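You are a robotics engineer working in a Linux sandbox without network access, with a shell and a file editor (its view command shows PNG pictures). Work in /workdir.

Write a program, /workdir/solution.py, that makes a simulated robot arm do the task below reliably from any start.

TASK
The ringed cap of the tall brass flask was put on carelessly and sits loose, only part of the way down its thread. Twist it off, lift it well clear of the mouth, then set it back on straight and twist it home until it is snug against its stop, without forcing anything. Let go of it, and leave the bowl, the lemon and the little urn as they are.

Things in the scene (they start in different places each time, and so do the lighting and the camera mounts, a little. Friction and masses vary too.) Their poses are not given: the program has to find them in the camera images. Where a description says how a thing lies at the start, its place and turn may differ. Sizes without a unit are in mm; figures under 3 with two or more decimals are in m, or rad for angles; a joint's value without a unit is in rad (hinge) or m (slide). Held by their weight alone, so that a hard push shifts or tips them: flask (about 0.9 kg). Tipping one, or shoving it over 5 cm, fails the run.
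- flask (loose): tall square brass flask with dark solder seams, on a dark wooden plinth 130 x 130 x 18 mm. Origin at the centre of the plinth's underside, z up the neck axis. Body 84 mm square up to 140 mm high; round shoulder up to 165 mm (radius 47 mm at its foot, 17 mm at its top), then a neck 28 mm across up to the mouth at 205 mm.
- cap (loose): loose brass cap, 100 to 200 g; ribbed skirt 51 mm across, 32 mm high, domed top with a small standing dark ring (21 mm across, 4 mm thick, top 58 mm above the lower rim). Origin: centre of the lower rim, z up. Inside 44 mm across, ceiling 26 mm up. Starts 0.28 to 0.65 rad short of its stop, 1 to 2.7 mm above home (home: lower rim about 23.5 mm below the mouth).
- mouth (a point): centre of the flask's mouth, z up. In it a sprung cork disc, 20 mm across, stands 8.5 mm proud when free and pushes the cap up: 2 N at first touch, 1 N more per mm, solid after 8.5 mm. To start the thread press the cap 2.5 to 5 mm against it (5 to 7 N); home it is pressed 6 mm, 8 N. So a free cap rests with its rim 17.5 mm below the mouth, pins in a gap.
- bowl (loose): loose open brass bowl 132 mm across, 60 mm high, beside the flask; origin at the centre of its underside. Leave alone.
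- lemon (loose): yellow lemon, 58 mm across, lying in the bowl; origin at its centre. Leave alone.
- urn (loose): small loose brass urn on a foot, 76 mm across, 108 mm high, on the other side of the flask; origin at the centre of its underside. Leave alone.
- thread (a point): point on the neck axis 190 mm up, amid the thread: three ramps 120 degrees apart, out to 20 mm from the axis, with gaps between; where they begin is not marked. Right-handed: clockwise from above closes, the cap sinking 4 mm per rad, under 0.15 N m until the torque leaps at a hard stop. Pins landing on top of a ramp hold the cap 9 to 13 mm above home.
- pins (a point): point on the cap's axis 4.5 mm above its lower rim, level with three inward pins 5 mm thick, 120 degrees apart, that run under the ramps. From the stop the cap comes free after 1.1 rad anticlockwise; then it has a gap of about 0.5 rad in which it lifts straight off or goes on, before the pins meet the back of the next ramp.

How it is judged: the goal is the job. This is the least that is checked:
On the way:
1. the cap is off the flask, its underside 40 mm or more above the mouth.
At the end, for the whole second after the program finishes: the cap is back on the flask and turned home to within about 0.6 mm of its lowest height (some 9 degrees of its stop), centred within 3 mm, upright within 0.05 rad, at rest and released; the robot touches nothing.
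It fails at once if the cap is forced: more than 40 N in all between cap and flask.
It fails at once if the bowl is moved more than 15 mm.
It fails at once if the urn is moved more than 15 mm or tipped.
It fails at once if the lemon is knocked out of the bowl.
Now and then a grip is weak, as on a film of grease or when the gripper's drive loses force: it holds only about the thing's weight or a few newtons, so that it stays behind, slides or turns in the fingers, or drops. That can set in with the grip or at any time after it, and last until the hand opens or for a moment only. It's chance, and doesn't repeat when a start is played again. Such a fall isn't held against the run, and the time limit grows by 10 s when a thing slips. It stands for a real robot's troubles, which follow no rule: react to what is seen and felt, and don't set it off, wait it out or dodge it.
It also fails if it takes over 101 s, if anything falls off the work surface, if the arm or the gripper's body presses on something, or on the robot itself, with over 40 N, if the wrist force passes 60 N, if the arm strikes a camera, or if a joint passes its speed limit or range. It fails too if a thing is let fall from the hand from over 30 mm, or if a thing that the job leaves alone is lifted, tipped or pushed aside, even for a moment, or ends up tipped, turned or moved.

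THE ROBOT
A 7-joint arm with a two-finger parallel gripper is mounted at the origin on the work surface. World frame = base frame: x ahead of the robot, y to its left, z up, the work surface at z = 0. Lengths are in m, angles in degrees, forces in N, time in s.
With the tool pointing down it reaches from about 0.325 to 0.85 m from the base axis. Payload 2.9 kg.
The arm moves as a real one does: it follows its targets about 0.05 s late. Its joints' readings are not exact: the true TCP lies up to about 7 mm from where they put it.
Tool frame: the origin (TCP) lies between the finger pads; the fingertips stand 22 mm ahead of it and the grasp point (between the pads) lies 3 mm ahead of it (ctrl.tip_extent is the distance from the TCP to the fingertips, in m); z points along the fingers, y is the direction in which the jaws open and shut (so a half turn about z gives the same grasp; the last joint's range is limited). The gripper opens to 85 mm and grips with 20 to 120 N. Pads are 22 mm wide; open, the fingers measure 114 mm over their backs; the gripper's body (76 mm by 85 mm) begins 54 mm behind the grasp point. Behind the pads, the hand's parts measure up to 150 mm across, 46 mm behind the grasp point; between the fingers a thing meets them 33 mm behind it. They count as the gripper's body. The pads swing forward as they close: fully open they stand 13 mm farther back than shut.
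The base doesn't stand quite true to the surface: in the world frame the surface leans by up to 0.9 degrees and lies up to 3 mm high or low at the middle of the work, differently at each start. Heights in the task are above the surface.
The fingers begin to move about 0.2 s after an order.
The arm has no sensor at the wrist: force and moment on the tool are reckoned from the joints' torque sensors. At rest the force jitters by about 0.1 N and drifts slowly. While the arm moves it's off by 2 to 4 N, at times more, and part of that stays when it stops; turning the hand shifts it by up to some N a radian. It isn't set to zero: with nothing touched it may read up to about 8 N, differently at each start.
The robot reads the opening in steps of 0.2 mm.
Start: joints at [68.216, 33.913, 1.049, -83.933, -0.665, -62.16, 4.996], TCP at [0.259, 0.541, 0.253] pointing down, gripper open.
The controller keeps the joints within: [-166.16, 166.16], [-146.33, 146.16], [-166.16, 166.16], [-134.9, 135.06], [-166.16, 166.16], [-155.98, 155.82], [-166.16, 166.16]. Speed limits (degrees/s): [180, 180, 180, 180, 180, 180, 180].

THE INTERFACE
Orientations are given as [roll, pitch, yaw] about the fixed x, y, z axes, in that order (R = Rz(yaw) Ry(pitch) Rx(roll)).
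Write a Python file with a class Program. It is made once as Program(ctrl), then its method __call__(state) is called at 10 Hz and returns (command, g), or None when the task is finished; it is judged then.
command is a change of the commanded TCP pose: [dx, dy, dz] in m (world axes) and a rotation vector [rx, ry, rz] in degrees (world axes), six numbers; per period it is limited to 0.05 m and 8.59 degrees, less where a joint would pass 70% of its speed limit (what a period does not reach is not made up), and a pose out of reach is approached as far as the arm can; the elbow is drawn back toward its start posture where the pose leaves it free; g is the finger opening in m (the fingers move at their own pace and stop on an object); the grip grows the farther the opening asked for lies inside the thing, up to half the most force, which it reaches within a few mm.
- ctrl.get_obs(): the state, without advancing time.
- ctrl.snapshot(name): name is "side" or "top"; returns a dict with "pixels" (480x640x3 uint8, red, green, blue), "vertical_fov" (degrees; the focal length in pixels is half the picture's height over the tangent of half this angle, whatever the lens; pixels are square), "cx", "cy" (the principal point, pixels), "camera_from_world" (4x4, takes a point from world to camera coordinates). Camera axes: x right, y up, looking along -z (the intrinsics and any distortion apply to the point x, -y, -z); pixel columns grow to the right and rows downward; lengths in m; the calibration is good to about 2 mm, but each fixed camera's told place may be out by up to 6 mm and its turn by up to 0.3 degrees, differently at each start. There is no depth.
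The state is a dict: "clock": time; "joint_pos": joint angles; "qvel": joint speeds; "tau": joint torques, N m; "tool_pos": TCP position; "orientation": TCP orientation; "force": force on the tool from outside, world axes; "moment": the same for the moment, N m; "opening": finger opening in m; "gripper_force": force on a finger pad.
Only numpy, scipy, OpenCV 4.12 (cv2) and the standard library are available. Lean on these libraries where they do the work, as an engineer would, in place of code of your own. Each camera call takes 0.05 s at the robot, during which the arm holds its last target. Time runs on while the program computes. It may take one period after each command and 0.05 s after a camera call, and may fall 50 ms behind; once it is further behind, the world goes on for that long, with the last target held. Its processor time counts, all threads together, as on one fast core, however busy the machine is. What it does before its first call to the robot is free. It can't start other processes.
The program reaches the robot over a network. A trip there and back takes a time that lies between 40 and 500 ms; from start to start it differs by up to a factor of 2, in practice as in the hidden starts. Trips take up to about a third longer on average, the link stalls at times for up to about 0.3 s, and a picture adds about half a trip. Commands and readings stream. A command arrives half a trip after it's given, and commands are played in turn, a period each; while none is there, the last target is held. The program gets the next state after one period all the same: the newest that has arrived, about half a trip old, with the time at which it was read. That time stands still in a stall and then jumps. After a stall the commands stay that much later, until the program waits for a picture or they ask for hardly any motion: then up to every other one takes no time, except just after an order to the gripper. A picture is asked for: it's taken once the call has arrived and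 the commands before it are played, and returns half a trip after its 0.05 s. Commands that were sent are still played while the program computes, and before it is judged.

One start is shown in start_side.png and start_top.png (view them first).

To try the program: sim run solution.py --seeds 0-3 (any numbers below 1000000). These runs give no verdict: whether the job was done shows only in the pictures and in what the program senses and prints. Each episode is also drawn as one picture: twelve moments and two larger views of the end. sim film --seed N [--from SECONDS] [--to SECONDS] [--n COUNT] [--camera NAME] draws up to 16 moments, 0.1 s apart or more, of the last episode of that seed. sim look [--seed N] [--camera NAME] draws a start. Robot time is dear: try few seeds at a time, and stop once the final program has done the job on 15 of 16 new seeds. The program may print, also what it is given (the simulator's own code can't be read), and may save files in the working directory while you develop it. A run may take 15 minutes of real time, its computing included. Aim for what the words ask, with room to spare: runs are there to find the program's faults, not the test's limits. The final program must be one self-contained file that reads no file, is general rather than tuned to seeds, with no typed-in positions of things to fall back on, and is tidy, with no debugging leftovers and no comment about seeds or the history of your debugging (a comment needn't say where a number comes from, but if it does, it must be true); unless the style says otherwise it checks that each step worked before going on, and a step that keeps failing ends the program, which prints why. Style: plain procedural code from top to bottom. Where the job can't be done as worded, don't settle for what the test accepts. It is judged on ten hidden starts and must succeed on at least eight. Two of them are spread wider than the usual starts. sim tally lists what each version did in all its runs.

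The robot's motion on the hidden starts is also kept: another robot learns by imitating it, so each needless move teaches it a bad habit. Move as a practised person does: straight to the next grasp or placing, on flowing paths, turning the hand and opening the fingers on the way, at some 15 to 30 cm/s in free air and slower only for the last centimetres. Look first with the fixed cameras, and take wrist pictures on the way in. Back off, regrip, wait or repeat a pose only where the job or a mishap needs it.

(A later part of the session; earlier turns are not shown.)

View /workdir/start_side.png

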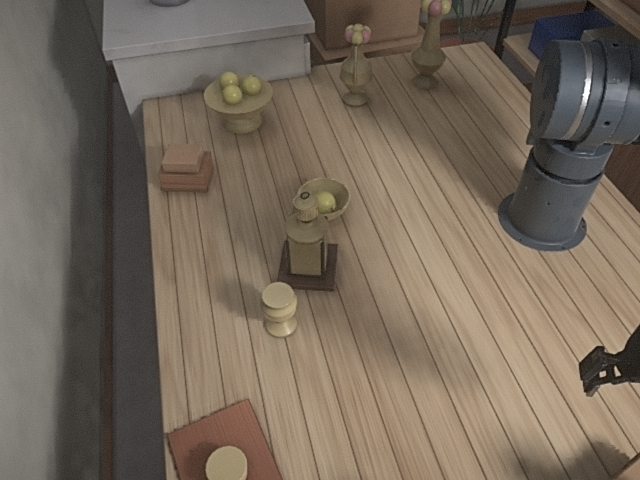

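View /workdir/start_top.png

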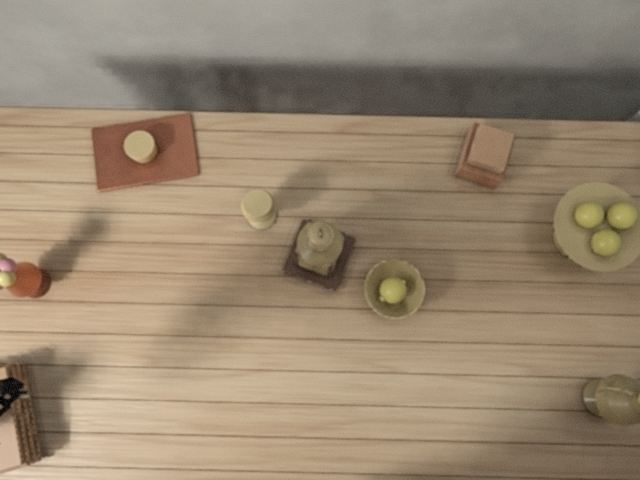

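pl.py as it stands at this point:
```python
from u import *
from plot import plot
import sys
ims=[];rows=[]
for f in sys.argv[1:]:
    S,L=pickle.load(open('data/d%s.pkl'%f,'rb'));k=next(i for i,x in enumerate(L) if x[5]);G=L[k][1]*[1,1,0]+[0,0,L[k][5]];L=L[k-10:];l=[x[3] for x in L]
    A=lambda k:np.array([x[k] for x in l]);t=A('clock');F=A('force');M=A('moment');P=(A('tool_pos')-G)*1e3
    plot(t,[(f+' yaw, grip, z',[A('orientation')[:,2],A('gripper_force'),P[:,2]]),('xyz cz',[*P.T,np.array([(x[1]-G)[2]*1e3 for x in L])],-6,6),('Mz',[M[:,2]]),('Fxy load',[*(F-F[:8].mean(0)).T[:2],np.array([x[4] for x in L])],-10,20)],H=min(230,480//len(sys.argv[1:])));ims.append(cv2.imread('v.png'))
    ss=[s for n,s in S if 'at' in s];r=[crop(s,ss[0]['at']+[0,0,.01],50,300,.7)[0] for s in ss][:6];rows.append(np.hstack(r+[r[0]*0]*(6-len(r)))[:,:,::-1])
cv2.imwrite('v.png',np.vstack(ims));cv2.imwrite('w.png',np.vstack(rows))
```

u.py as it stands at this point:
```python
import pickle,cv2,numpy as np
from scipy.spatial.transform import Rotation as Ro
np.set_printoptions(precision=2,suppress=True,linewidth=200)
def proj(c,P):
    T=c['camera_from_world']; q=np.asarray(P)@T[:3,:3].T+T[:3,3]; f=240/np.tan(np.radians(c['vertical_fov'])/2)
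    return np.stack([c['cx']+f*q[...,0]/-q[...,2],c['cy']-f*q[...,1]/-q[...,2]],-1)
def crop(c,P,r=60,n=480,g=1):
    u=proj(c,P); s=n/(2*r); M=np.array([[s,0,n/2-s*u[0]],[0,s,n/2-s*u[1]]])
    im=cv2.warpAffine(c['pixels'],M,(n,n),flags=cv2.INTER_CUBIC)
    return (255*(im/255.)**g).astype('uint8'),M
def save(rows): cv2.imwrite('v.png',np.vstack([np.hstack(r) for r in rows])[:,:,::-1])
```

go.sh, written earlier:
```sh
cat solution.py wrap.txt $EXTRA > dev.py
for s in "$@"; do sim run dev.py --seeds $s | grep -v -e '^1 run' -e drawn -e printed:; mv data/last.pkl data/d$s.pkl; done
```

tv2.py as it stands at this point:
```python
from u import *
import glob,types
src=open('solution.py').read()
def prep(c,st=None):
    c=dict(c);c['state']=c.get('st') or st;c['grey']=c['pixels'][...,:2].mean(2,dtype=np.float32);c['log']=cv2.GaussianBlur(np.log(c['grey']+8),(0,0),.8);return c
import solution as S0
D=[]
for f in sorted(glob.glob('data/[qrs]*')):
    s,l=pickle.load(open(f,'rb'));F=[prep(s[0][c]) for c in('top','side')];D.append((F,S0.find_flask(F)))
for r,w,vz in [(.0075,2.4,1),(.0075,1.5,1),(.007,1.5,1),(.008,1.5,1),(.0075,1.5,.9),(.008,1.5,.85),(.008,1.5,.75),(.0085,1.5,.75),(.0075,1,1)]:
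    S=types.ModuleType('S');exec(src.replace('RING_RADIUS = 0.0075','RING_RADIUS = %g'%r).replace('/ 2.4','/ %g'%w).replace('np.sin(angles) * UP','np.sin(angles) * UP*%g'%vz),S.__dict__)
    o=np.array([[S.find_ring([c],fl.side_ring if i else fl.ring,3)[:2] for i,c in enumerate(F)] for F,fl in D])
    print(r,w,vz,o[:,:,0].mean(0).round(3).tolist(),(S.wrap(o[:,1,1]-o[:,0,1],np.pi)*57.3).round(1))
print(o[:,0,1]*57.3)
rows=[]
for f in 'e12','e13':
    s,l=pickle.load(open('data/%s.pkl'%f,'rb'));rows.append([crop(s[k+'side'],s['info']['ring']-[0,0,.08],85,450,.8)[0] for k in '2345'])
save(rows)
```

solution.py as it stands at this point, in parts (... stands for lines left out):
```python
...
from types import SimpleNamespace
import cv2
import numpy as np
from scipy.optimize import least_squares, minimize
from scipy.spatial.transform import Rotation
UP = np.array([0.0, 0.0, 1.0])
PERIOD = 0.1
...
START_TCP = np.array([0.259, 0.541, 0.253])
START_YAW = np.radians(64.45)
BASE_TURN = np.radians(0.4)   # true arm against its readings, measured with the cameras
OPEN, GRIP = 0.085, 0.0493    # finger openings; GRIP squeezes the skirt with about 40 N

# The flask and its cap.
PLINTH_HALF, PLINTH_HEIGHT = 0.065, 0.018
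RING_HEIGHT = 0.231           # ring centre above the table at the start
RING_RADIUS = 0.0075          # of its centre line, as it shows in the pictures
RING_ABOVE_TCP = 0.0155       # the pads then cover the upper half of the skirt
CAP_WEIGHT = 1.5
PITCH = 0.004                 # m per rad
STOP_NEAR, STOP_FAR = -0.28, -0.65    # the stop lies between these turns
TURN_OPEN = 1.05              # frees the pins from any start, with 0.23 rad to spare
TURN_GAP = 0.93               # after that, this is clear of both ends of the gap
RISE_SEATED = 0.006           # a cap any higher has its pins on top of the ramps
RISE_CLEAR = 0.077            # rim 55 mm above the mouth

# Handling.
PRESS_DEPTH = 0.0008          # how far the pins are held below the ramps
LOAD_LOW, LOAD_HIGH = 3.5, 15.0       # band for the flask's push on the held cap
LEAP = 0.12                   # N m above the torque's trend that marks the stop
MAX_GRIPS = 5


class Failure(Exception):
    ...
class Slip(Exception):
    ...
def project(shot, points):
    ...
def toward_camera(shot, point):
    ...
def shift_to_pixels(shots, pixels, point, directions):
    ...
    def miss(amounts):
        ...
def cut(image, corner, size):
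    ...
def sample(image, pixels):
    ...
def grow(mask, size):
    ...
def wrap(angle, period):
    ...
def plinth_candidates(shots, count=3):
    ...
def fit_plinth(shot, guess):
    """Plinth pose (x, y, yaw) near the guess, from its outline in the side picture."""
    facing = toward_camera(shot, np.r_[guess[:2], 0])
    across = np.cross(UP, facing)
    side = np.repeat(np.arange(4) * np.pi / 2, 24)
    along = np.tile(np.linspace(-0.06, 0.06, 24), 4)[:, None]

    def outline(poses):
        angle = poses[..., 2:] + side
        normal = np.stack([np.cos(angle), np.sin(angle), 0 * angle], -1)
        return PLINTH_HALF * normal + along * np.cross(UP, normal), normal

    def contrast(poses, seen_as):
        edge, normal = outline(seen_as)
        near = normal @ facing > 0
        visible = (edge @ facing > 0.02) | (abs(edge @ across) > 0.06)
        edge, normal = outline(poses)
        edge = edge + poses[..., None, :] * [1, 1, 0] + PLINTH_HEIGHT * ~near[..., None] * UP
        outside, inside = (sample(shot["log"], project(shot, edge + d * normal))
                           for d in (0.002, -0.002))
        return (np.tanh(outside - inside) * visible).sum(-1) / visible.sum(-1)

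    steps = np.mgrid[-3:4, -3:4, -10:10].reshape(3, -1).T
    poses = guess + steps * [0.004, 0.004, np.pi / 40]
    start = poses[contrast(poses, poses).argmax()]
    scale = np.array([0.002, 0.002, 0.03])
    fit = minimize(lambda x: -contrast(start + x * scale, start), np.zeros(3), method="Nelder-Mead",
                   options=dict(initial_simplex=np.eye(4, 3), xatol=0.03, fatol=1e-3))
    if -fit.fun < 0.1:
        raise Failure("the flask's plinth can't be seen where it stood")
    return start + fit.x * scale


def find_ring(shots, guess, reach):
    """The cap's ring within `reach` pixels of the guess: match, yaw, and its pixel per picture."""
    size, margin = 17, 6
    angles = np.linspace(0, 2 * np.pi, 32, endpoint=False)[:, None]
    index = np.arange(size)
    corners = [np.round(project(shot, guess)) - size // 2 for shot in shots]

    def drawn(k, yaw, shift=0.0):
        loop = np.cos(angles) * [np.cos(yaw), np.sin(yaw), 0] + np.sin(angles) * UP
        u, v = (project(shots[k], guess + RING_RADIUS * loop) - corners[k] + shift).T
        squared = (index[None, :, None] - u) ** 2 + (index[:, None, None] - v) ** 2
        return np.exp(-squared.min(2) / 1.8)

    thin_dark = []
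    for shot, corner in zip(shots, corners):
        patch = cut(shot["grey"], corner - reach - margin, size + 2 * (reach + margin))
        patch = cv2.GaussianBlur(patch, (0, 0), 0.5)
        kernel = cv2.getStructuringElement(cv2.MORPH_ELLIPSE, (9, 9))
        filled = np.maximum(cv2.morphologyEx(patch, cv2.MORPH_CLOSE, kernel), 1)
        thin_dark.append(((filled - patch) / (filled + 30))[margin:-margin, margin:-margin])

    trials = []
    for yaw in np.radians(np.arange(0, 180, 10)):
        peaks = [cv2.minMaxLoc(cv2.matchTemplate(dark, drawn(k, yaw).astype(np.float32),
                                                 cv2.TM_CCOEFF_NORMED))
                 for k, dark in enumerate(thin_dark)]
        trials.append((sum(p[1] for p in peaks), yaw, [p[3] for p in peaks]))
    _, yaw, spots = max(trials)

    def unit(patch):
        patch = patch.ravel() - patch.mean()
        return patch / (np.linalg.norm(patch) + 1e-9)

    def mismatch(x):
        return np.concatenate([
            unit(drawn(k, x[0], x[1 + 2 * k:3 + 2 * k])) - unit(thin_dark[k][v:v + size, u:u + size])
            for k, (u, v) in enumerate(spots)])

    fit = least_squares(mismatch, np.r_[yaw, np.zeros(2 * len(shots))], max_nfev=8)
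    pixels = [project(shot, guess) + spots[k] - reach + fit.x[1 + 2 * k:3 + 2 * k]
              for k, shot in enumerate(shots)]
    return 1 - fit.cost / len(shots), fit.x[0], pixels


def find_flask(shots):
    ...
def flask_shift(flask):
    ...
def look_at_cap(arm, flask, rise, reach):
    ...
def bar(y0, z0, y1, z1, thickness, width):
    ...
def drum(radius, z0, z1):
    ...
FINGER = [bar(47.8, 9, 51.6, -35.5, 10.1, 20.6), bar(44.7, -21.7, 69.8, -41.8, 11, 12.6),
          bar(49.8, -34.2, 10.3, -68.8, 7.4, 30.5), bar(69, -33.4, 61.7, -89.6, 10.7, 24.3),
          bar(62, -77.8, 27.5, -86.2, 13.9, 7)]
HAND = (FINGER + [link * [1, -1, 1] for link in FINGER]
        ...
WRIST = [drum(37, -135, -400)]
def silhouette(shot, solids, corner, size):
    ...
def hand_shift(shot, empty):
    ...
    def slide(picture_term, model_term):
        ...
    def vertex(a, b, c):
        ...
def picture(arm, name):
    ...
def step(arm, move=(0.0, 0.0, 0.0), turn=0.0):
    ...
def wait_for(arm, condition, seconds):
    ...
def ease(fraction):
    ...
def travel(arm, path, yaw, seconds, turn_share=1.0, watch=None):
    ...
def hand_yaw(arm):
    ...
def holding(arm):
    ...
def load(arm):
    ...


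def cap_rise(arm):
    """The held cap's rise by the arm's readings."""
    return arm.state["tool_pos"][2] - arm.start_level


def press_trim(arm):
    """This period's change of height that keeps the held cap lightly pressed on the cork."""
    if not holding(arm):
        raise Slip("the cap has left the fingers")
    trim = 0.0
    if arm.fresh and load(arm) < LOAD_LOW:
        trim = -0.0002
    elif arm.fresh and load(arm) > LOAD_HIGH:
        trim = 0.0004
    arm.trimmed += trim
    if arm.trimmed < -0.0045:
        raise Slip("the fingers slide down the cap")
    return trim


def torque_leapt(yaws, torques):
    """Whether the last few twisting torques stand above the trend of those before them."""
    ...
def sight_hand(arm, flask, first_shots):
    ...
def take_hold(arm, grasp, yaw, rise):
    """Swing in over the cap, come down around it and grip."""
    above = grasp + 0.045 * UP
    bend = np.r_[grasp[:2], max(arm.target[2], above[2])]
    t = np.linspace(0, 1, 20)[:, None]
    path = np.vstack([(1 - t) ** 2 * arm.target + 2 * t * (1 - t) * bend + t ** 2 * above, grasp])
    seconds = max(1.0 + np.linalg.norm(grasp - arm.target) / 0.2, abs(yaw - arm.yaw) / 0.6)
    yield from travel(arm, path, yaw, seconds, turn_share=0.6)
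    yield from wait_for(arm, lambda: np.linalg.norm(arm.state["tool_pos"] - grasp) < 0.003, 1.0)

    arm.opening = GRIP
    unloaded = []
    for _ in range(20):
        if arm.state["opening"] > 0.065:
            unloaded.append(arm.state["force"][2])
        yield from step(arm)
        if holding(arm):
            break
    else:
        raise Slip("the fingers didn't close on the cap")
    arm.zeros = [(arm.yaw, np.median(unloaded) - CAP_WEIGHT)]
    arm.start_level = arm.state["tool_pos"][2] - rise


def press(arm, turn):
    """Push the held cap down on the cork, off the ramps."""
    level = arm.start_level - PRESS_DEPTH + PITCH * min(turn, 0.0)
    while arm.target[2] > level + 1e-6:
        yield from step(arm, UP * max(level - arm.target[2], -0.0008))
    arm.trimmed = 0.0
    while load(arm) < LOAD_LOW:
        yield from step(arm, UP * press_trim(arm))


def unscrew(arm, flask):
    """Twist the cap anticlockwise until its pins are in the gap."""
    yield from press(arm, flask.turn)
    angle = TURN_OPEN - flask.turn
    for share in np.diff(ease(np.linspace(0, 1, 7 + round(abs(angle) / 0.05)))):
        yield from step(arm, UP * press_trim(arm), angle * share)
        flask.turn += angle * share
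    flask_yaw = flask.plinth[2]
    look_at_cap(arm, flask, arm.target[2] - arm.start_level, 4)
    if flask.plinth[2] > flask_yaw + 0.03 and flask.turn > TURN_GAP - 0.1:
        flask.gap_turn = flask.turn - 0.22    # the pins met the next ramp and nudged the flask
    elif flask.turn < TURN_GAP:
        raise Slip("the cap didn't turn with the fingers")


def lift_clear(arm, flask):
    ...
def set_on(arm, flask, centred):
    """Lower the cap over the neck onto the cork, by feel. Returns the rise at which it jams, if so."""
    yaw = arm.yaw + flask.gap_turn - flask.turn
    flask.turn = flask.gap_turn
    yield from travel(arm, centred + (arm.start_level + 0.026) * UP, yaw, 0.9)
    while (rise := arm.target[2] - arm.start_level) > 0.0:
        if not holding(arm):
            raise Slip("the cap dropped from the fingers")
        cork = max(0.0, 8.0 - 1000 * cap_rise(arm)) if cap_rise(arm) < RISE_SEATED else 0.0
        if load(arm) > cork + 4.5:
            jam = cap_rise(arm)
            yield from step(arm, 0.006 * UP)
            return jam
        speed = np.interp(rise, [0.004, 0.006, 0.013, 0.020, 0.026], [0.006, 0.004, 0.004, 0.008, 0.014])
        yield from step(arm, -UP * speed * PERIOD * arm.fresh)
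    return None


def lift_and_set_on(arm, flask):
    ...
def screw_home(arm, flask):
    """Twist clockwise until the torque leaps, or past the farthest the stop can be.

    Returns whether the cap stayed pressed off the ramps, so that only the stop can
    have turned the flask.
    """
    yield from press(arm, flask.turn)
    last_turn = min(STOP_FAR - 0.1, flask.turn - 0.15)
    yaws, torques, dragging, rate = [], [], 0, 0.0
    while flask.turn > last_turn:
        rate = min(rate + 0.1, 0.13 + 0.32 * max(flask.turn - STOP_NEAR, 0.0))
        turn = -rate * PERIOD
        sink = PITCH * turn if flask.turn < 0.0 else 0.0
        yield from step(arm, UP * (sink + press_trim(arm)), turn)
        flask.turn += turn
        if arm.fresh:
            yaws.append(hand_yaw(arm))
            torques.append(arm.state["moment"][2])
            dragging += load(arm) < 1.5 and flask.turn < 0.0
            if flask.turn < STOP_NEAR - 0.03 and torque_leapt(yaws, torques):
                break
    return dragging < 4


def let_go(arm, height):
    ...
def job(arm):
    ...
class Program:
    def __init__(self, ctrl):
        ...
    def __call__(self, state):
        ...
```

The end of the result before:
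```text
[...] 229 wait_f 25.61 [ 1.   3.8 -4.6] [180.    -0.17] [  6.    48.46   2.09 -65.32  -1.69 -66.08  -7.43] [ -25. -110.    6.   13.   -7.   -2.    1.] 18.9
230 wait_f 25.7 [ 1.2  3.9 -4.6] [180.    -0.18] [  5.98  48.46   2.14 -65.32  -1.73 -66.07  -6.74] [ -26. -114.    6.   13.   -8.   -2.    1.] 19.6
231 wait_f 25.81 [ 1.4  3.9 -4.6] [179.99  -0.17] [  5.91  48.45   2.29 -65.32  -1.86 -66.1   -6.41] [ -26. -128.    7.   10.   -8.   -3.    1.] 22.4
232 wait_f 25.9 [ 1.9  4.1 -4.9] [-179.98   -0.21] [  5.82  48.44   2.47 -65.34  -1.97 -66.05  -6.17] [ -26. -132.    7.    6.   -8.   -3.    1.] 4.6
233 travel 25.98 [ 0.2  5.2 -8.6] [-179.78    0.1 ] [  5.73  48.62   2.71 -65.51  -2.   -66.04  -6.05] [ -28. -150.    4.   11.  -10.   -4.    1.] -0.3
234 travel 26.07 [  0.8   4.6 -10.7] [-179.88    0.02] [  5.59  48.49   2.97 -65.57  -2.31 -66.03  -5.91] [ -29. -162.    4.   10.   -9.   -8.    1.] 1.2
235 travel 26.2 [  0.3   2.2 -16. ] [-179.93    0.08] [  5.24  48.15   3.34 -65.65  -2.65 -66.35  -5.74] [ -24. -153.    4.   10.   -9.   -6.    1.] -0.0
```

```bash
cd /workdir; python3 - <<'E'
s=open('solution.py').read()
def rep(a,b):
    global s
    assert a in s,a
    s=s.replace(a,b)
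rep('''    above = grasp + 0.045 * UP
    bend = np.r_[grasp[:2], max(arm.target[2], above[2])]
''','''    # Ending slightly inward takes up the shoulder's friction in the direction of the twist.
    outside = grasp + 0.005 * grasp * [1, 1, 0] / np.linalg.norm(grasp[:2])
    above = outside + 0.045 * UP
    bend = np.r_[above[:2], max(arm.target[2], above[2])]
''')
rep("t ** 2 * above, grasp])","t ** 2 * above,\n                      outside + 0.002 * UP, grasp])")
rep('''def press(arm, turn):
    """Push the held cap down on the cork, off the ramps."""
    level = arm.start_level - PRESS_DEPTH + PITCH * min(turn, 0.0)
    while arm.target[2] > level + 1e-6:
        yield from step(arm, UP * max(level - arm.target[2], -0.0008))
    arm.trimmed = 0.0
''','''def press(arm):
    """Push the held cap down until the hand, not the ramps, bears the cork's force."""
    arm.trimmed = 0.0
''')
rep("press(arm, flask.turn)","press(arm)")
rep('''def press_trim(arm):
    """This period's change of height that keeps the held cap lightly pressed on the cork."""''','''def press_trim(arm, highest=np.inf):
    """This period's change of height that keeps the cap lightly pressed and below `highest`."""''')
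rep('''    trim = 0.0
    if arm.fresh and load(arm) < LOAD_LOW:
        trim = -0.0002
    elif arm.fresh and load(arm) > LOAD_HIGH:
        trim = 0.0004
    arm.trimmed += trim
    if arm.trimmed < -0.0045:
        raise Slip("the fingers slide down the cap")
    return trim
''','''    if not arm.fresh:
        return 0.0
    if load(arm) > LOAD_HIGH:
        return 0.0006
    if load(arm) < LOAD_LOW:
        arm.trimmed += 0.0002
        if arm.trimmed > 0.005:
            raise Slip("the fingers slide down the cap")
        return -0.0002
    return -0.00015 if cap_rise(arm) > highest and load(arm) < 10.0 else 0.0
''')
rep("PRESS_DEPTH = 0.0008          # how far the pins are held below the ramps","PRESS_DEPTH = 0.0005          # how far the pins are held below the ramps\nRISE_ENTRY = 0.001            # closing starts here; the arm sags some 2 mm as it begins to turn")
rep("arm.start_level) > 0.0:","arm.start_level) > RISE_ENTRY:")
rep('''        rate = min(rate + 0.1, 0.13 + 0.32 * max(flask.turn - STOP_NEAR, 0.0))
        turn = -rate * PERIOD
        sink = PITCH * turn if flask.turn < 0.0 else 0.0
        yield from step(arm, UP * (sink + press_trim(arm)), turn)
        flask.turn += turn
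''','''        rate = min(rate + 0.12, 0.16 + 0.17 * max(flask.turn - STOP_NEAR, 0.0))
        below_ramp = PITCH * flask.turn - PRESS_DEPTH
        yield from step(arm, UP * press_trim(arm, below_ramp), -rate * PERIOD)
        flask.turn -= rate * PERIOD
''')
open('solution.py','w').write(s)
E
bash go.sh 4 6; python3 pl.py 4 6
```

View /workdir/v.png

```text
seed 4: ran (27.21 s, 0.21 s of it while the program computed)
  peaks (forces smoothed over 0.04 s; joint_speed as a share of its limit): {'wrist_N': 9.01, 'joint_speed': 0.17}
    t10.5 flask [ 0.5 -1.1  0.4] turn 1.05->1.04 seen 1.07 match 0.90 (array([-0. , -1.7]), 1.8)
    t12.4 flask [ 0.4 -3.4  0.3] turn 0.93->0.93 seen 0.96 match 0.92 (array([-1. ,  2.1]), -1.9)
      centring [ 1.1 -2.7]
    t25.8 flask [ 1.7 -3.9 -4. ] turn -0.45->-0.38 seen -0.43 match 0.86 (array([1.7, 5.3]), -6.0)
    The cap is home.
seed 6: ran (43.61 s, 0.38 s of it while the program computed)
  peaks (forces smoothed over 0.04 s; joint_speed as a share of its limit): {'wrist_N': 8.27, 'joint_speed': 0.17}
    t10.3 flask [ 1.2 -2.3  0.3] turn 1.05->0.78 seen 0.78 match 0.84 (array([ 0.4, -0.3]), 0.1)
    Taking the cap again: the cap didn't turn with the fingers.
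    t12.2 flask [ 1.4 -4.2  0.5] turn 0.78->0.99 seen 0.99 match 0.80 (array([-0.4,  1.2]), -0.8)
    t16.8 flask [ 4.4 -4.8  0.4] turn 0.93->0.93 seen 0.86 match 0.78 (array([-2.9, -2.7]), 2.7)
      centring [2.9 2.2]
      JAM 0.00970678886077006
    t22.7 flask [ 4.9 -1.3  0.4] turn 0.93->0.93 seen 0.85 match 0.63 (array([-0.4, -3.5]), 2.6)
      centring [0.3 2.6]
      JAM 0.008081826911386036
    t28.9 flask [5.1 0.4 0.2] turn 1.08->1.08 seen 1.03 match 0.83 (array([-0.5, -2.2]), 1.7)
      centring [0.5 1.6]
    t42.1 flask [ 7.2  2.4 -1.4] turn -0.42->-0.39 seen -0.30 match 0.86 (array([4.2, 6.8]), -6.6)
    The cap is home.
```

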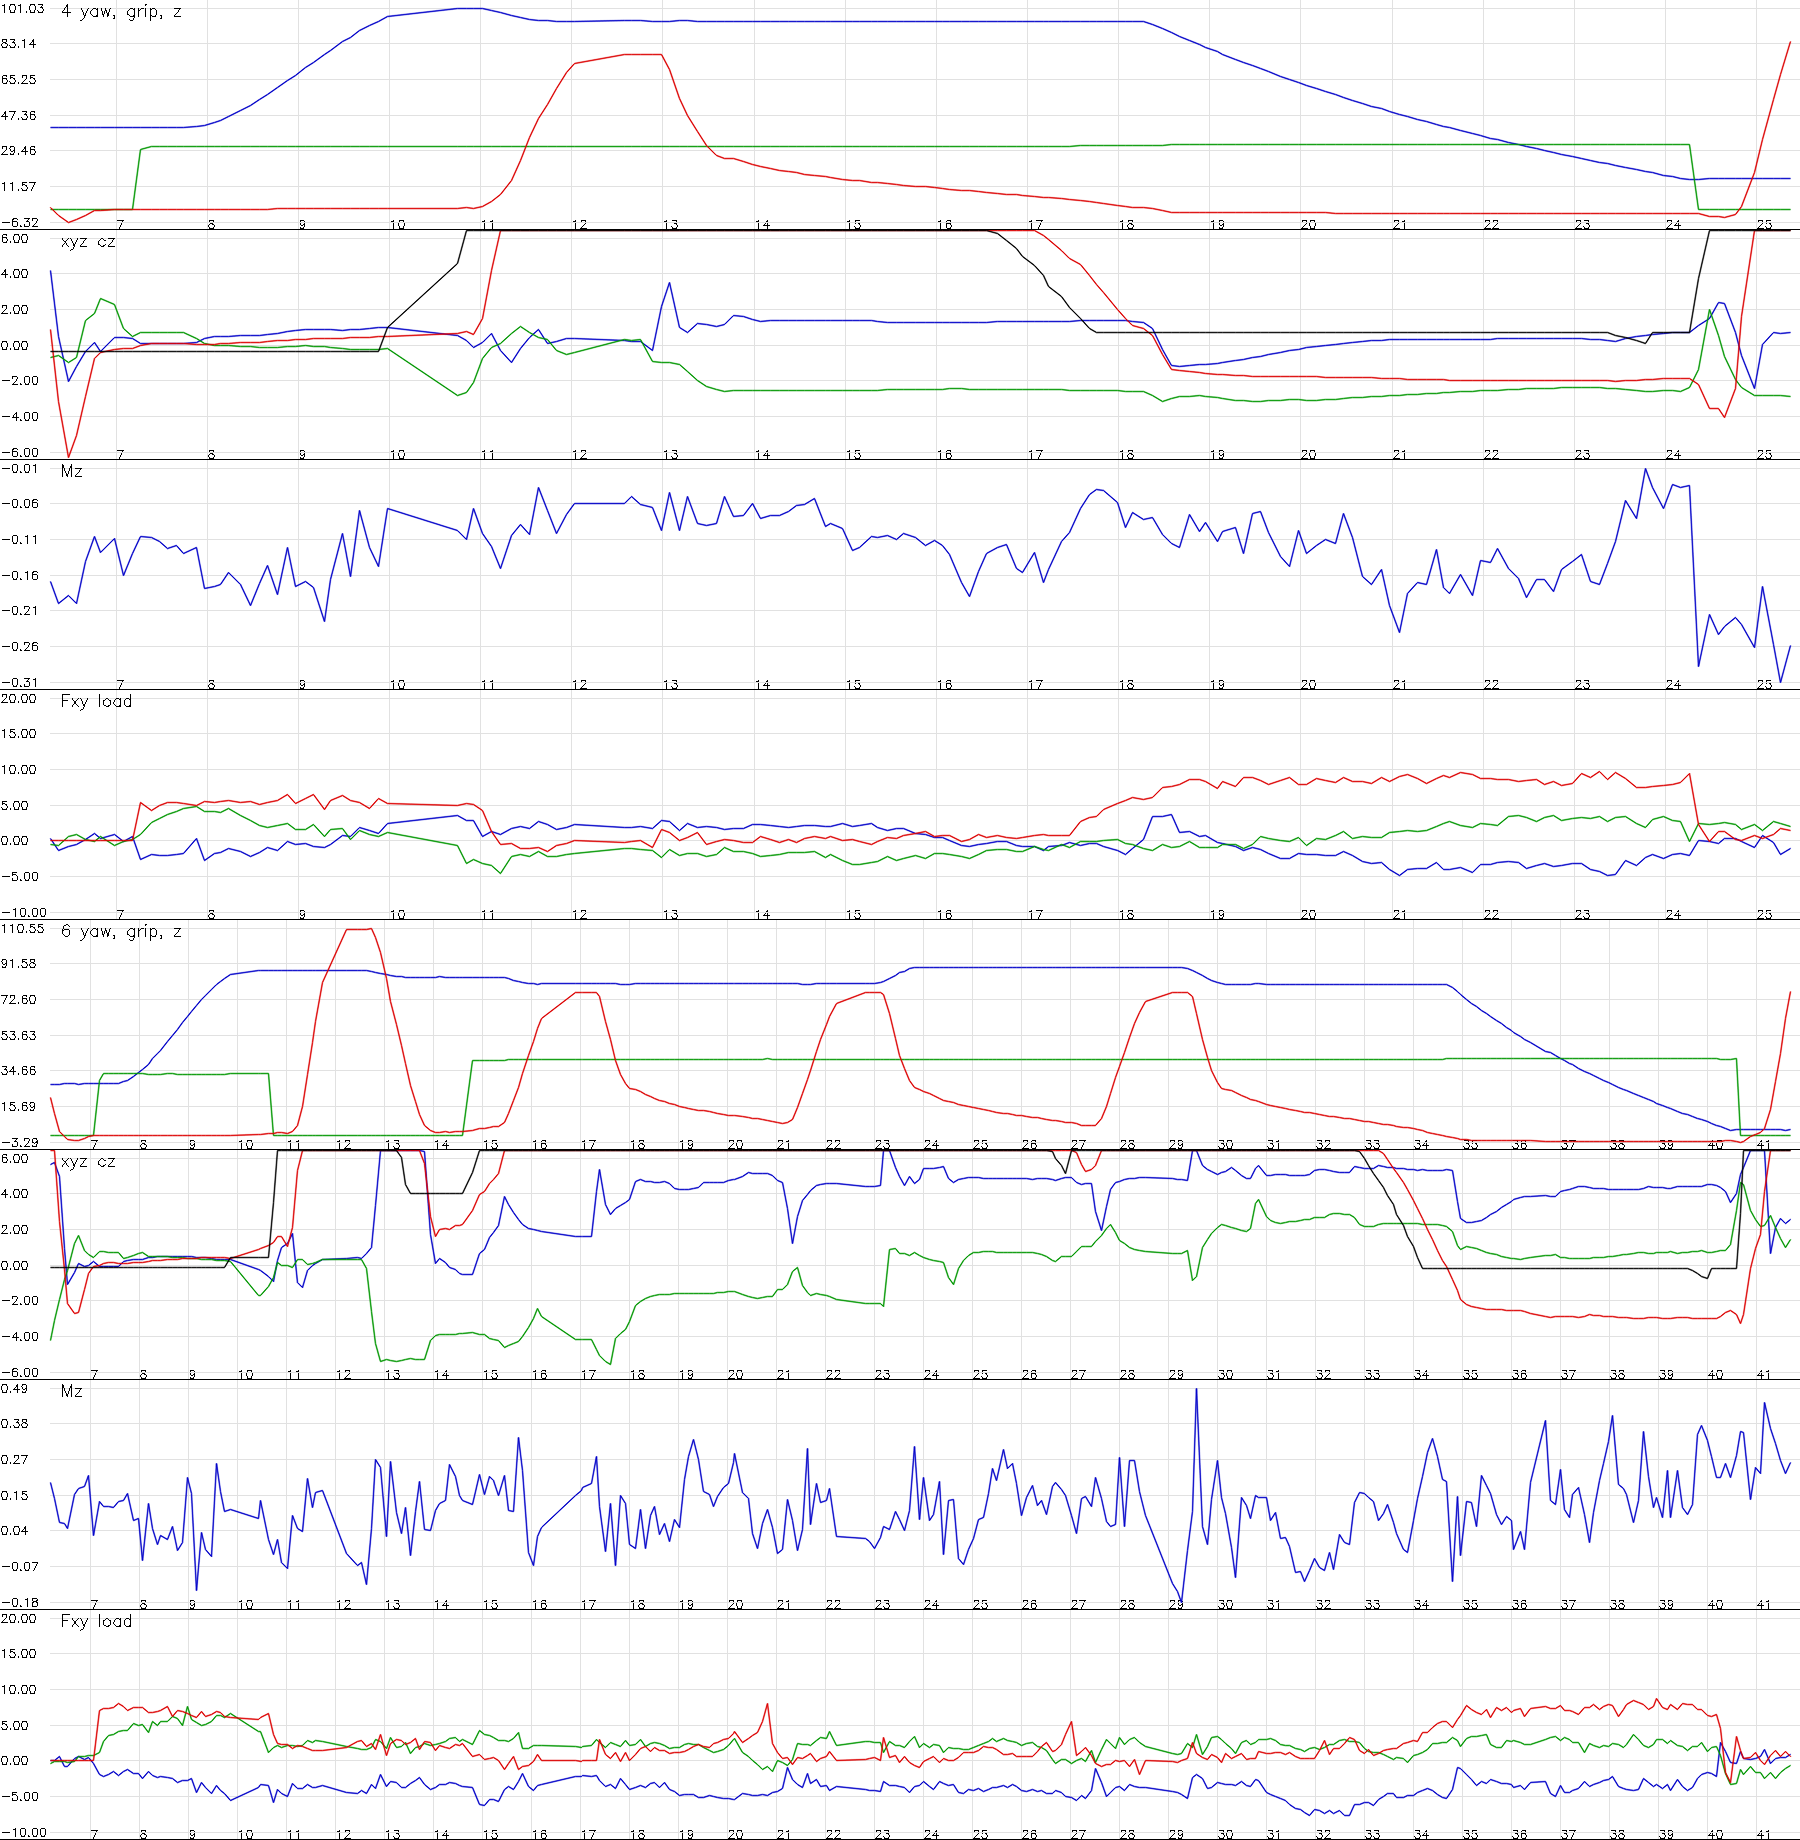

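```bash
cd /workdir; python3 -c "
from u import *
rows=[]
for sd in 4,6:
  S,L=pickle.load(open('data/d%d.pkl'%sd,'rb'));ss=[s for n,s in S if 'at' in s];at=ss[0]['at'];r=[]
  for s in [S[1][1]]+ss:
    c=at+[0,0,.035] if s['state']['opening']<.06 and s['state']['tool_pos'][2]>.25 else at-[0,0,.01]
    r.append(crop(s,c,36,460,.7)[0])
  r+=[r[0]*0]*(-len(r)%4);rows+=[r[k:k+4] for k in range(0,len(r),4)]
save(rows)"
```

View /workdir/v.png

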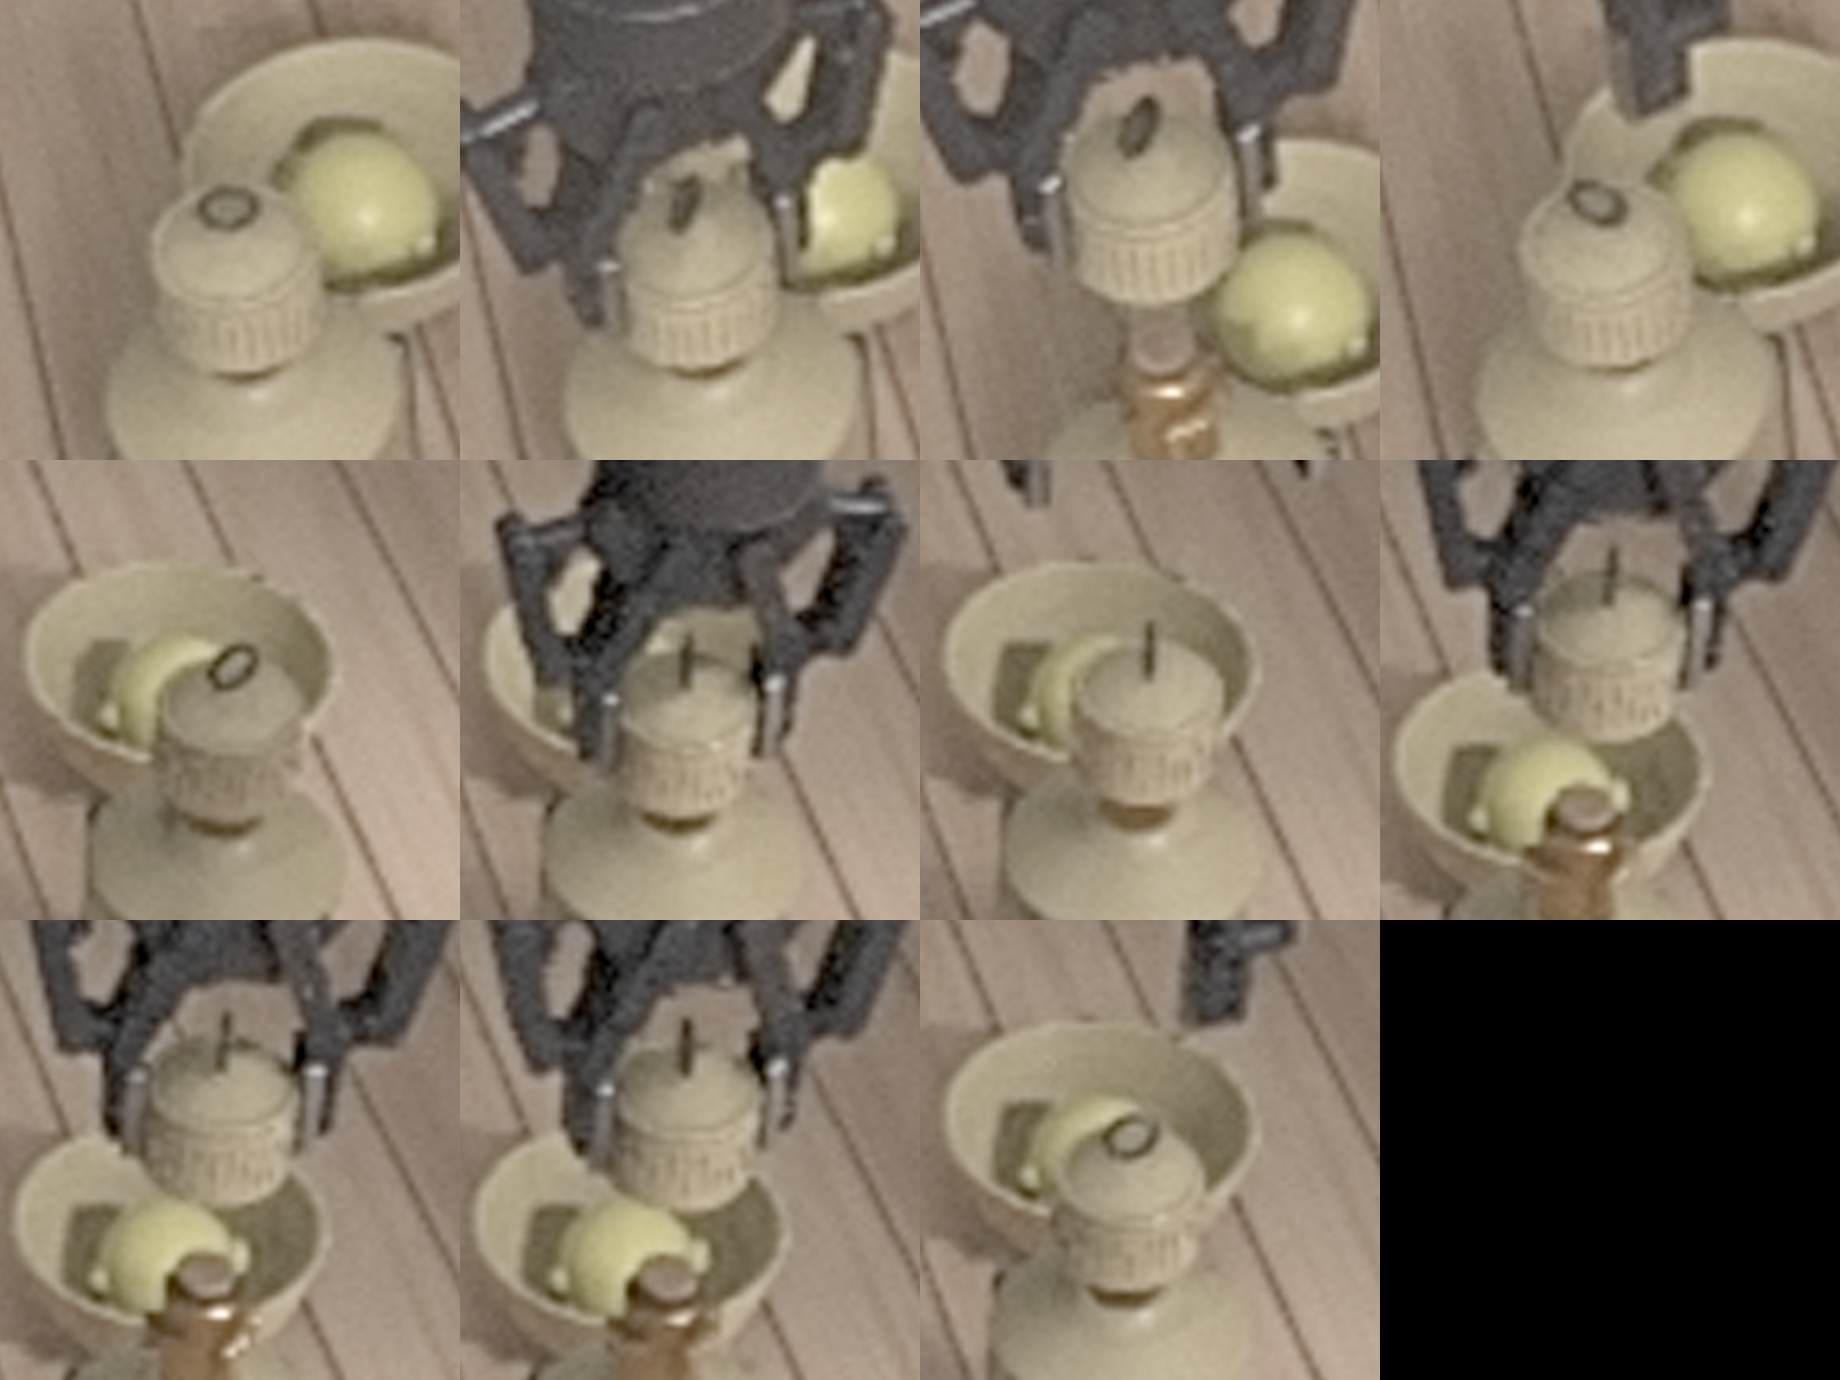

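```bash
cd /workdir; python3 - <<'E'
s=open('solution.py').read()
def rep(a,b):
    global s
    assert a in s,a
    s=s.replace(a,b)
a=s.index("    size, margin = 17, 6");b=s.index("    thin_dark = []")
s=s[:a]+'''    size, margin, fine = 15, 6, 3
    angles = np.linspace(RING_SUNK - np.pi / 2, 1.5 * np.pi - RING_SUNK, 28)[:, None]
    index = (np.arange(size * fine, dtype=np.float32) + 0.5) / fine - 0.5
    corners = [np.round(project(shot, guess)) - size // 2 for shot in shots]

    def drawn(k, yaw, shift=0.0):
        loop = np.cos(angles) * [np.cos(yaw), np.sin(yaw), 0] + np.sin(angles) * UP
        u, v = (project(shots[k], guess + RING_RADIUS * loop) - corners[k] + shift).T
        squared = (index[None, None] - u[:, None, None]) ** 2 + (index[None, :, None] - v[:, None, None]) ** 2
        cover = 1 / (1 + np.exp(np.minimum((np.sqrt(squared.min(0)) - RING_WIRE) * 8, 30)))
        cover = cv2.GaussianBlur(cover, (0, 0), fine * shots[k]["blur"])
        return cover[1::fine, 1::fine]

'''+s[b:]
rep("RING_ABOVE_TCP =","RING_SUNK = 0.0\nRING_WIRE = 0.9\nRING_ABOVE_TCP =")
open('solution.py','w').write(s)
E
cat > tv2.py <<'E'
from u import *
import glob,solution as S
from scipy.optimize import minimize
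def prep(c,b,st=None):
    c=dict(c);c['blur']=b;c['grey']=c['pixels'][...,:2].mean(2,dtype=np.float32);c['log']=cv2.GaussianBlur(np.log(c['grey']+8),(0,0),.8);return c
T=[];D=[];H=[]
for f in sorted(glob.glob('data/[qrs]*')):
    s,l=pickle.load(open(f,'rb'));F=[prep(s[0]['top'],1),prep(s[0]['side'],.6)];fl=S.find_flask(F);T.append((F[0],fl.ring));D.append((F[1],fl.side_ring))
for f in sorted(glob.glob('data/d*')):
    Sh,L=pickle.load(open(f,'rb'))
    for n,s in Sh:
        if 'at' in s:
            c=prep(s,.6);H.append((c,s['at']+S.shift_to_pixels([c],s['ring'][2],s['at'],np.eye(3)[[0,2]])))
def ev(x,D):
    S.RING_RADIUS,S.RING_WIRE,S.RING_SUNK=x[0]/1e3,x[1],x[2]
    for c,g in D:c['blur']=x[3]
    return np.array([S.find_ring([c],g,2)[:2] for c,g in D])
f=minimize(lambda x:-ev(x,D+H)[:,0].mean(),[8,.9,.3,.6],method='Nelder-Mead',options=dict(maxfev=70,initial_simplex=[8,.9,.3,.6]+np.eye(5,4)*[.6,.2,.3,.2]));print(f.x,f.fun)
for b in .7,.9,1.1,1.3: t=ev([*f.x[:3],b],T);print(b,t[:,0].mean(),t[:,1]*57.3)
print(ev(f.x,D).T*[[1],[57.3]]);print(ev(f.x,H).T*[[1],[57.3]]);print(np.array([c['state']['orientation'][2] for c,g in H]))
E
python3 tv2.py
```

```text
[7.66 0.83 0.22 0.72] -0.8814740873661205
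0.7 0.9416531347795147 [ 56.77 172.08  27.86  -4.65   2.02  13.78  14.8   45.57  56.55]
0.9 0.9552057792868713 [ 56.18 172.72  28.18  -3.17   2.77  13.76  15.25  45.63  55.85]
1.1 0.9570779073464979 [ 55.63 173.24  28.24  -2.25   3.43  13.69  15.57  45.75  55.16]
1.3 0.9508212916152881 [ 55.2  173.56  28.45  -1.53   4.05  13.55  15.78  45.9   54.57]
[[  0.91   0.93   0.92   0.9    0.88   0.91   0.87   0.92   0.96]
 [ 58.58 164.57  25.44 171.17   0.72  11.32  10.72  41.42  56.59]]
[[  0.92   0.94   0.93   0.88   0.86   0.81   0.66   0.88   0.87   0.88   0.91   0.77]
 [ 54.67  49.16 146.66  54.03  71.12  61.64  61.03  64.9  172.29 101.54  94.96  11.02]]
[101.15  94.55  15.3   87.85  87.82  80.92  80.82  89.47   3.31  81.67  73.88  -7.87]
```

```bash
cd /workdir; cat > tv3.py <<'E'
exec(open('tv2.py').read().split('f=minimize')[0])
S.RING_RADIUS,S.RING_WIRE,S.RING_SUNK=.00766,.83,.2
ims=[]
for c,g in (H+D)[:21]:
    c['blur']=.72;m,y,px=S.find_ring([c],g,2);g=g+S.shift_to_pixels([c],px,g,np.eye(3)[[0,2]])
    im,M=crop(c,g,11,260,.7);im=im.copy();a=np.linspace(0,6.3,30)[:,None]
    u=proj(c,g+.00766*(np.cos(a)*[np.cos(y),np.sin(y),0]+np.sin(a)*[0,0,1]))@M[:,:2].T+M[:,2]
    o=im.copy();cv2.polylines(o,[u.astype('int32')],0,(255,0,0));cv2.putText(o,'%.0f %.2f'%(y*57.3,m),(3,15),0,.6,(255,255,255));ims.append(np.vstack([im,o]))
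save([ims[:7],ims[7:14],ims[14:21]])
E
python3 tv3.py
```

View /workdir/v.png

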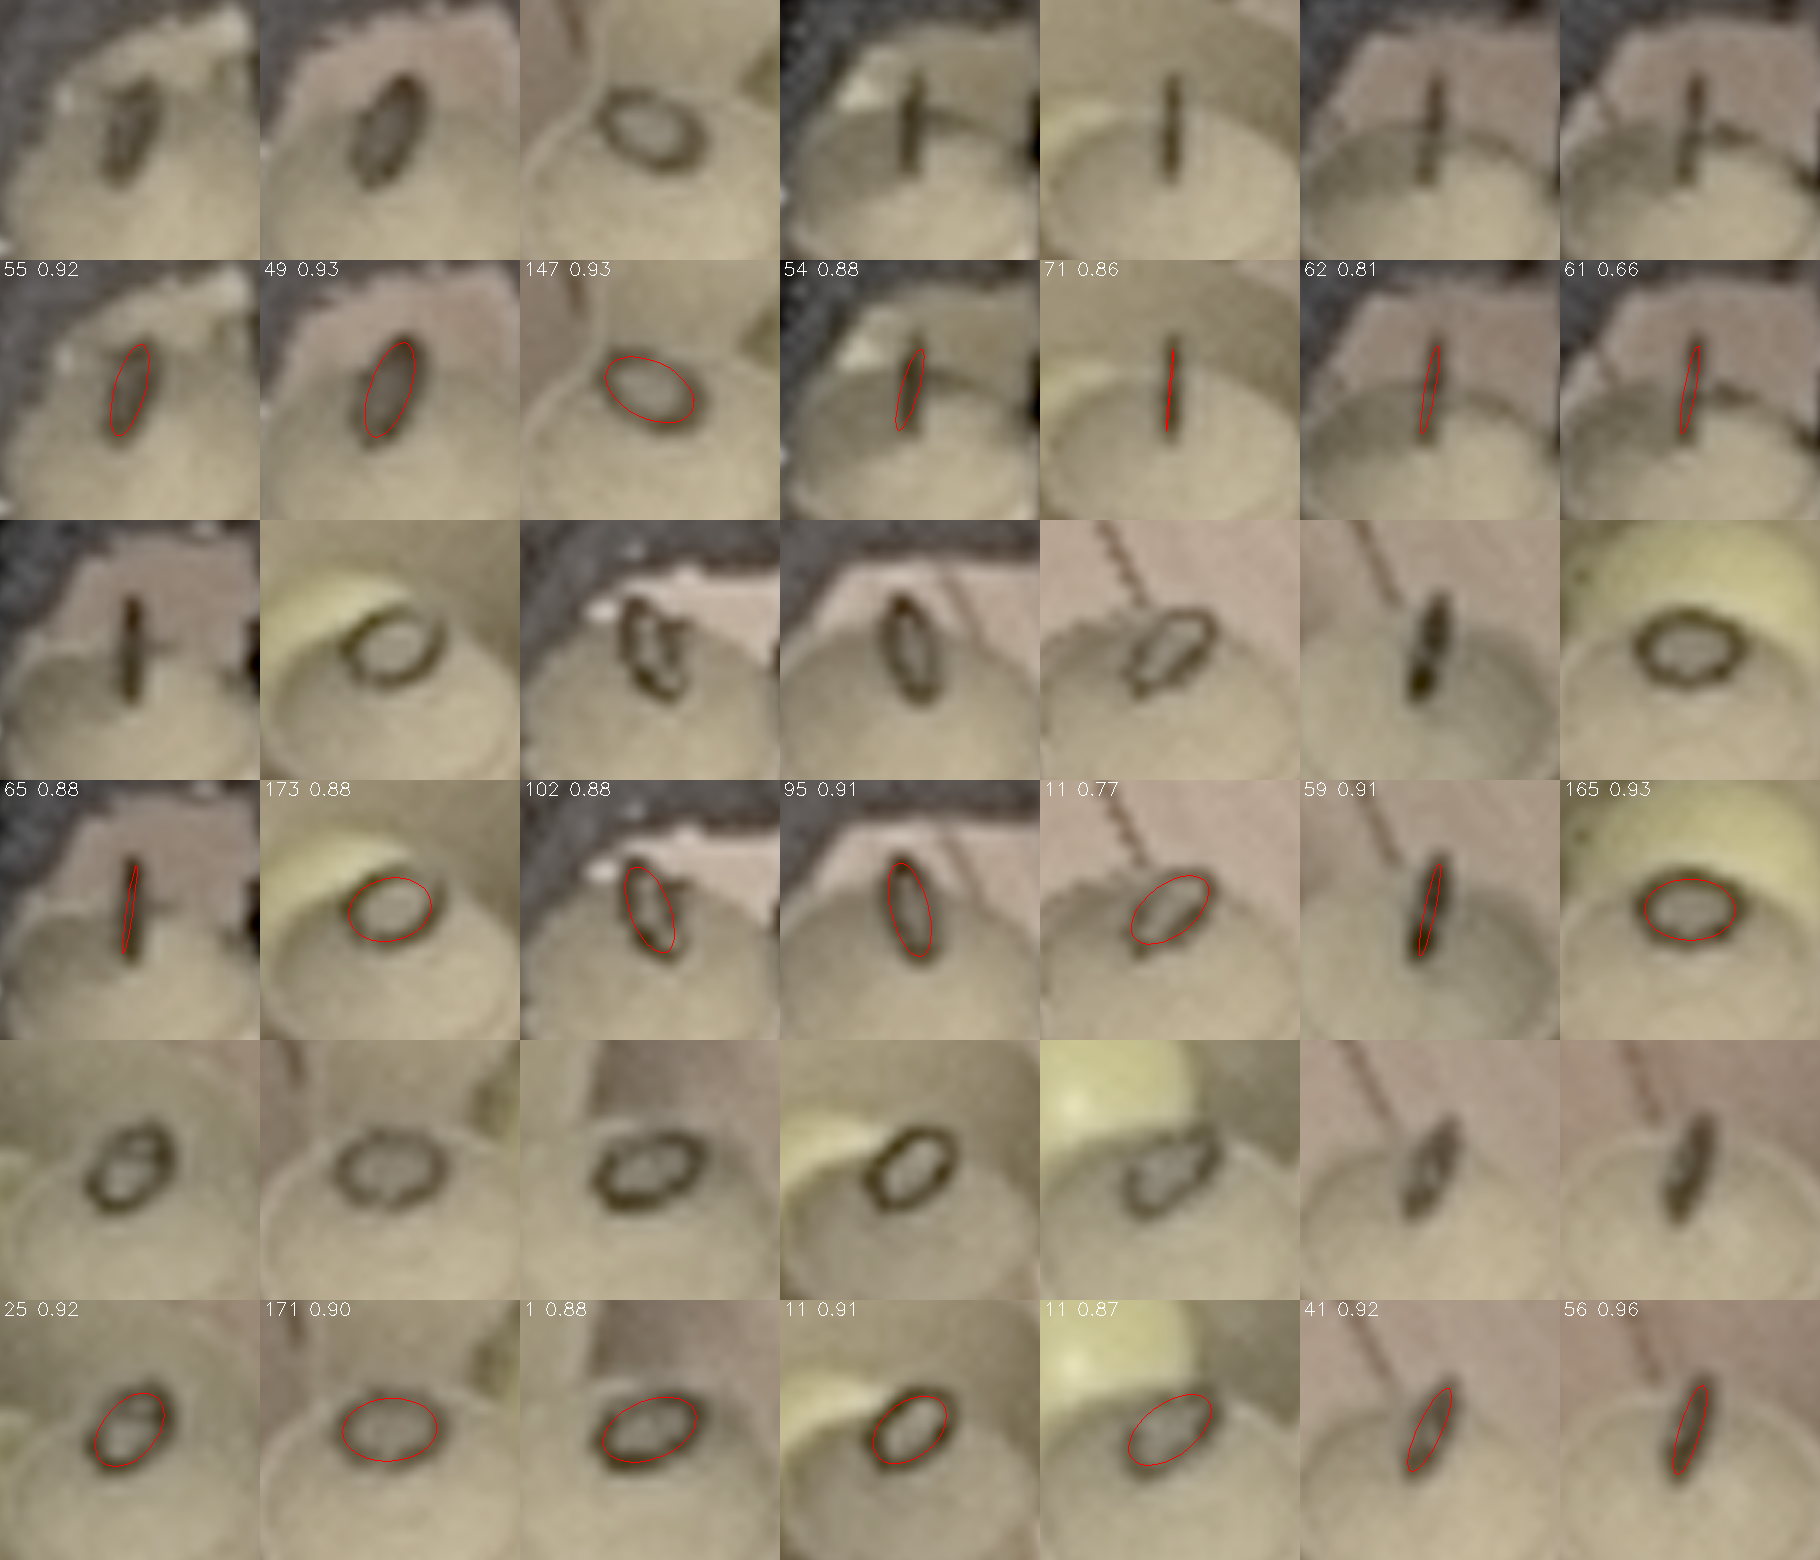

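```bash
cd /workdir; python3 - <<'E'
s=open('solution.py').read()
def rep(a,b):
    global s
    assert a in s,a
    s=s.replace(a,b)
rep("def drawn(k, yaw, shift=0.0):","def drawn(k, yaw, du=0.0, dv=0.0, blur=0.8):")
rep("- corners[k] + shift).T","- corners[k] + [du, dv]).T")
rep('fine * shots[k]["blur"])','fine * np.clip(blur, 0.3, 2.0))')
rep("cv2.GaussianBlur(cover, (0, 0), fine","cv2.GaussianBlur(cover, (19, 19), fine")
rep("x[0], x[1 + 2 * k:3 + 2 * k]))","x[0], *x[1 + 3 * k:4 + 3 * k]))")
rep("np.r_[yaw, np.zeros(2 * len(shots))]","np.r_[yaw, [0.0, 0.0, 0.8] * len(shots)]")
rep("fit.x[1 + 2 * k:3 + 2 * k]","fit.x[1 + 3 * k:3 + 3 * k]")
rep("np.sin(angles) * UP\n","np.sin(angles) * UP * VZ\n")
rep("RING_SUNK = 0.0","VZ = 1\nRING_SUNK = 0.0")
open('solution.py','w').write(s)
E
cat > tv4.py <<'E'
exec(open('tv2.py').read().split('f=minimize')[0])
import time
t=ev([8,.83,0,1],T)[:,1]*57.3;print(t)
tr=np.r_[t,t[3]+60-0,t[3]+53.5,t[3]-25.8,t[5]+60,t[5]+60,t[5]+53.5,t[5]+53.5,t[5]+62,t[5]-24,t[7]+60,t[7]+53,t[7]-28.5]
for x in [(7.66,.83,.2,1),(8.2,.83,0,.9),(8.5,.83,0,.85),(8.5,.6,0,.85),(8.2,.6,0,.9),(8.2,1.,0,.9),(8.2,.83,.5,1),(8,.4,0,1)]:
    S.VZ=x[3];t0=time.process_time();o=ev(x,D+H);e=S.wrap(o[:,1]*57.3-tr,180);print(x,o[:,0].mean().round(3),e.round(),np.sqrt((e**2).mean()).round(1),(time.process_time()-t0)/21)
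E
python3 tv4.py
```

```text
[ 55.87 173.    27.99  -3.89   3.56  13.66  15.11  45.82  55.24]
(7.66, 0.83, 0.2, 1) 0.884 [  1.  -9.  -3.  -5.  -3.  -2.  -5.  -4.   1.  -2.  -2.  -3. -19.  -1.  -6.  -6.  -9.   3.  -4.  -3.  -5.] 6.1 0.03893558533333334
(8.2, 0.83, 0, 0.9) 0.887 [  2.  -9.   1.  -4.  -2.   1.  -2.  -3.   2.  -1.  -1.  -6. -18.  -1.  -5.  -6.  -5.   5.  -6.  -5.  -3.] 5.6 0.039085763523809505
(8.5, 0.83, 0, 0.85) 0.887 [  2.  -9.   2.  -4.  -1.   2.  -1.  -3.   3.  -1.  -0.  -7. -18.  -1.  -5.  -5.  -9.   6.  -7.  -6.  -2.] 5.9 0.03861840085714289
(8.5, 0.6, 0, 0.85) 0.888 [  2.  -9.   1.  -5.  -1.   1.  -2.  -3.   2.  -1.  -0.  -7. -16.  -2.  -5.  -7.  -8.   6.  -6.  -5.  -3.] 5.7 0.03845079838095239
(8.2, 0.6, 0, 0.9) 0.888 [  1.  -8.   0.  -5.  -2.  -0.  -2.  -4.   2.  -2.  -1.  -6. -17.  -1.  -5.  -8.  -6.   5.  -5.  -5.  -4.] 5.6 0.039330177095238096
(8.2, 1.0, 0, 0.9) 0.885 [  3.  -9.   1.  -4.  -1.   1.  -2.  -3.   3.  -1.  -1.  -6. -19.  -2.  -4.  -5.  -5.   6.  -6.  -5.  -3.] 5.7 0.039802047619047605
(8.2, 0.83, 0.5, 1) 0.864 [  4.  -8.   4.  -4.   1.   3.   1.  -1.   5.   1.   2.  -9. -18.  -1.  -4.  -5.  -9.   8.  -9.  -7.  -1.] 6.4 0.039679855809523774
(8, 0.4, 0, 1) 0.881 [  1.  -8.   1.  -5.  -2.  -0.  -3.  -3.   2.  -1.  -0.  -5. -15.  -1.  -6.  -9.  -9.   5.  -5.  -5.  -4.] 5.6 0.03781229933333335
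```

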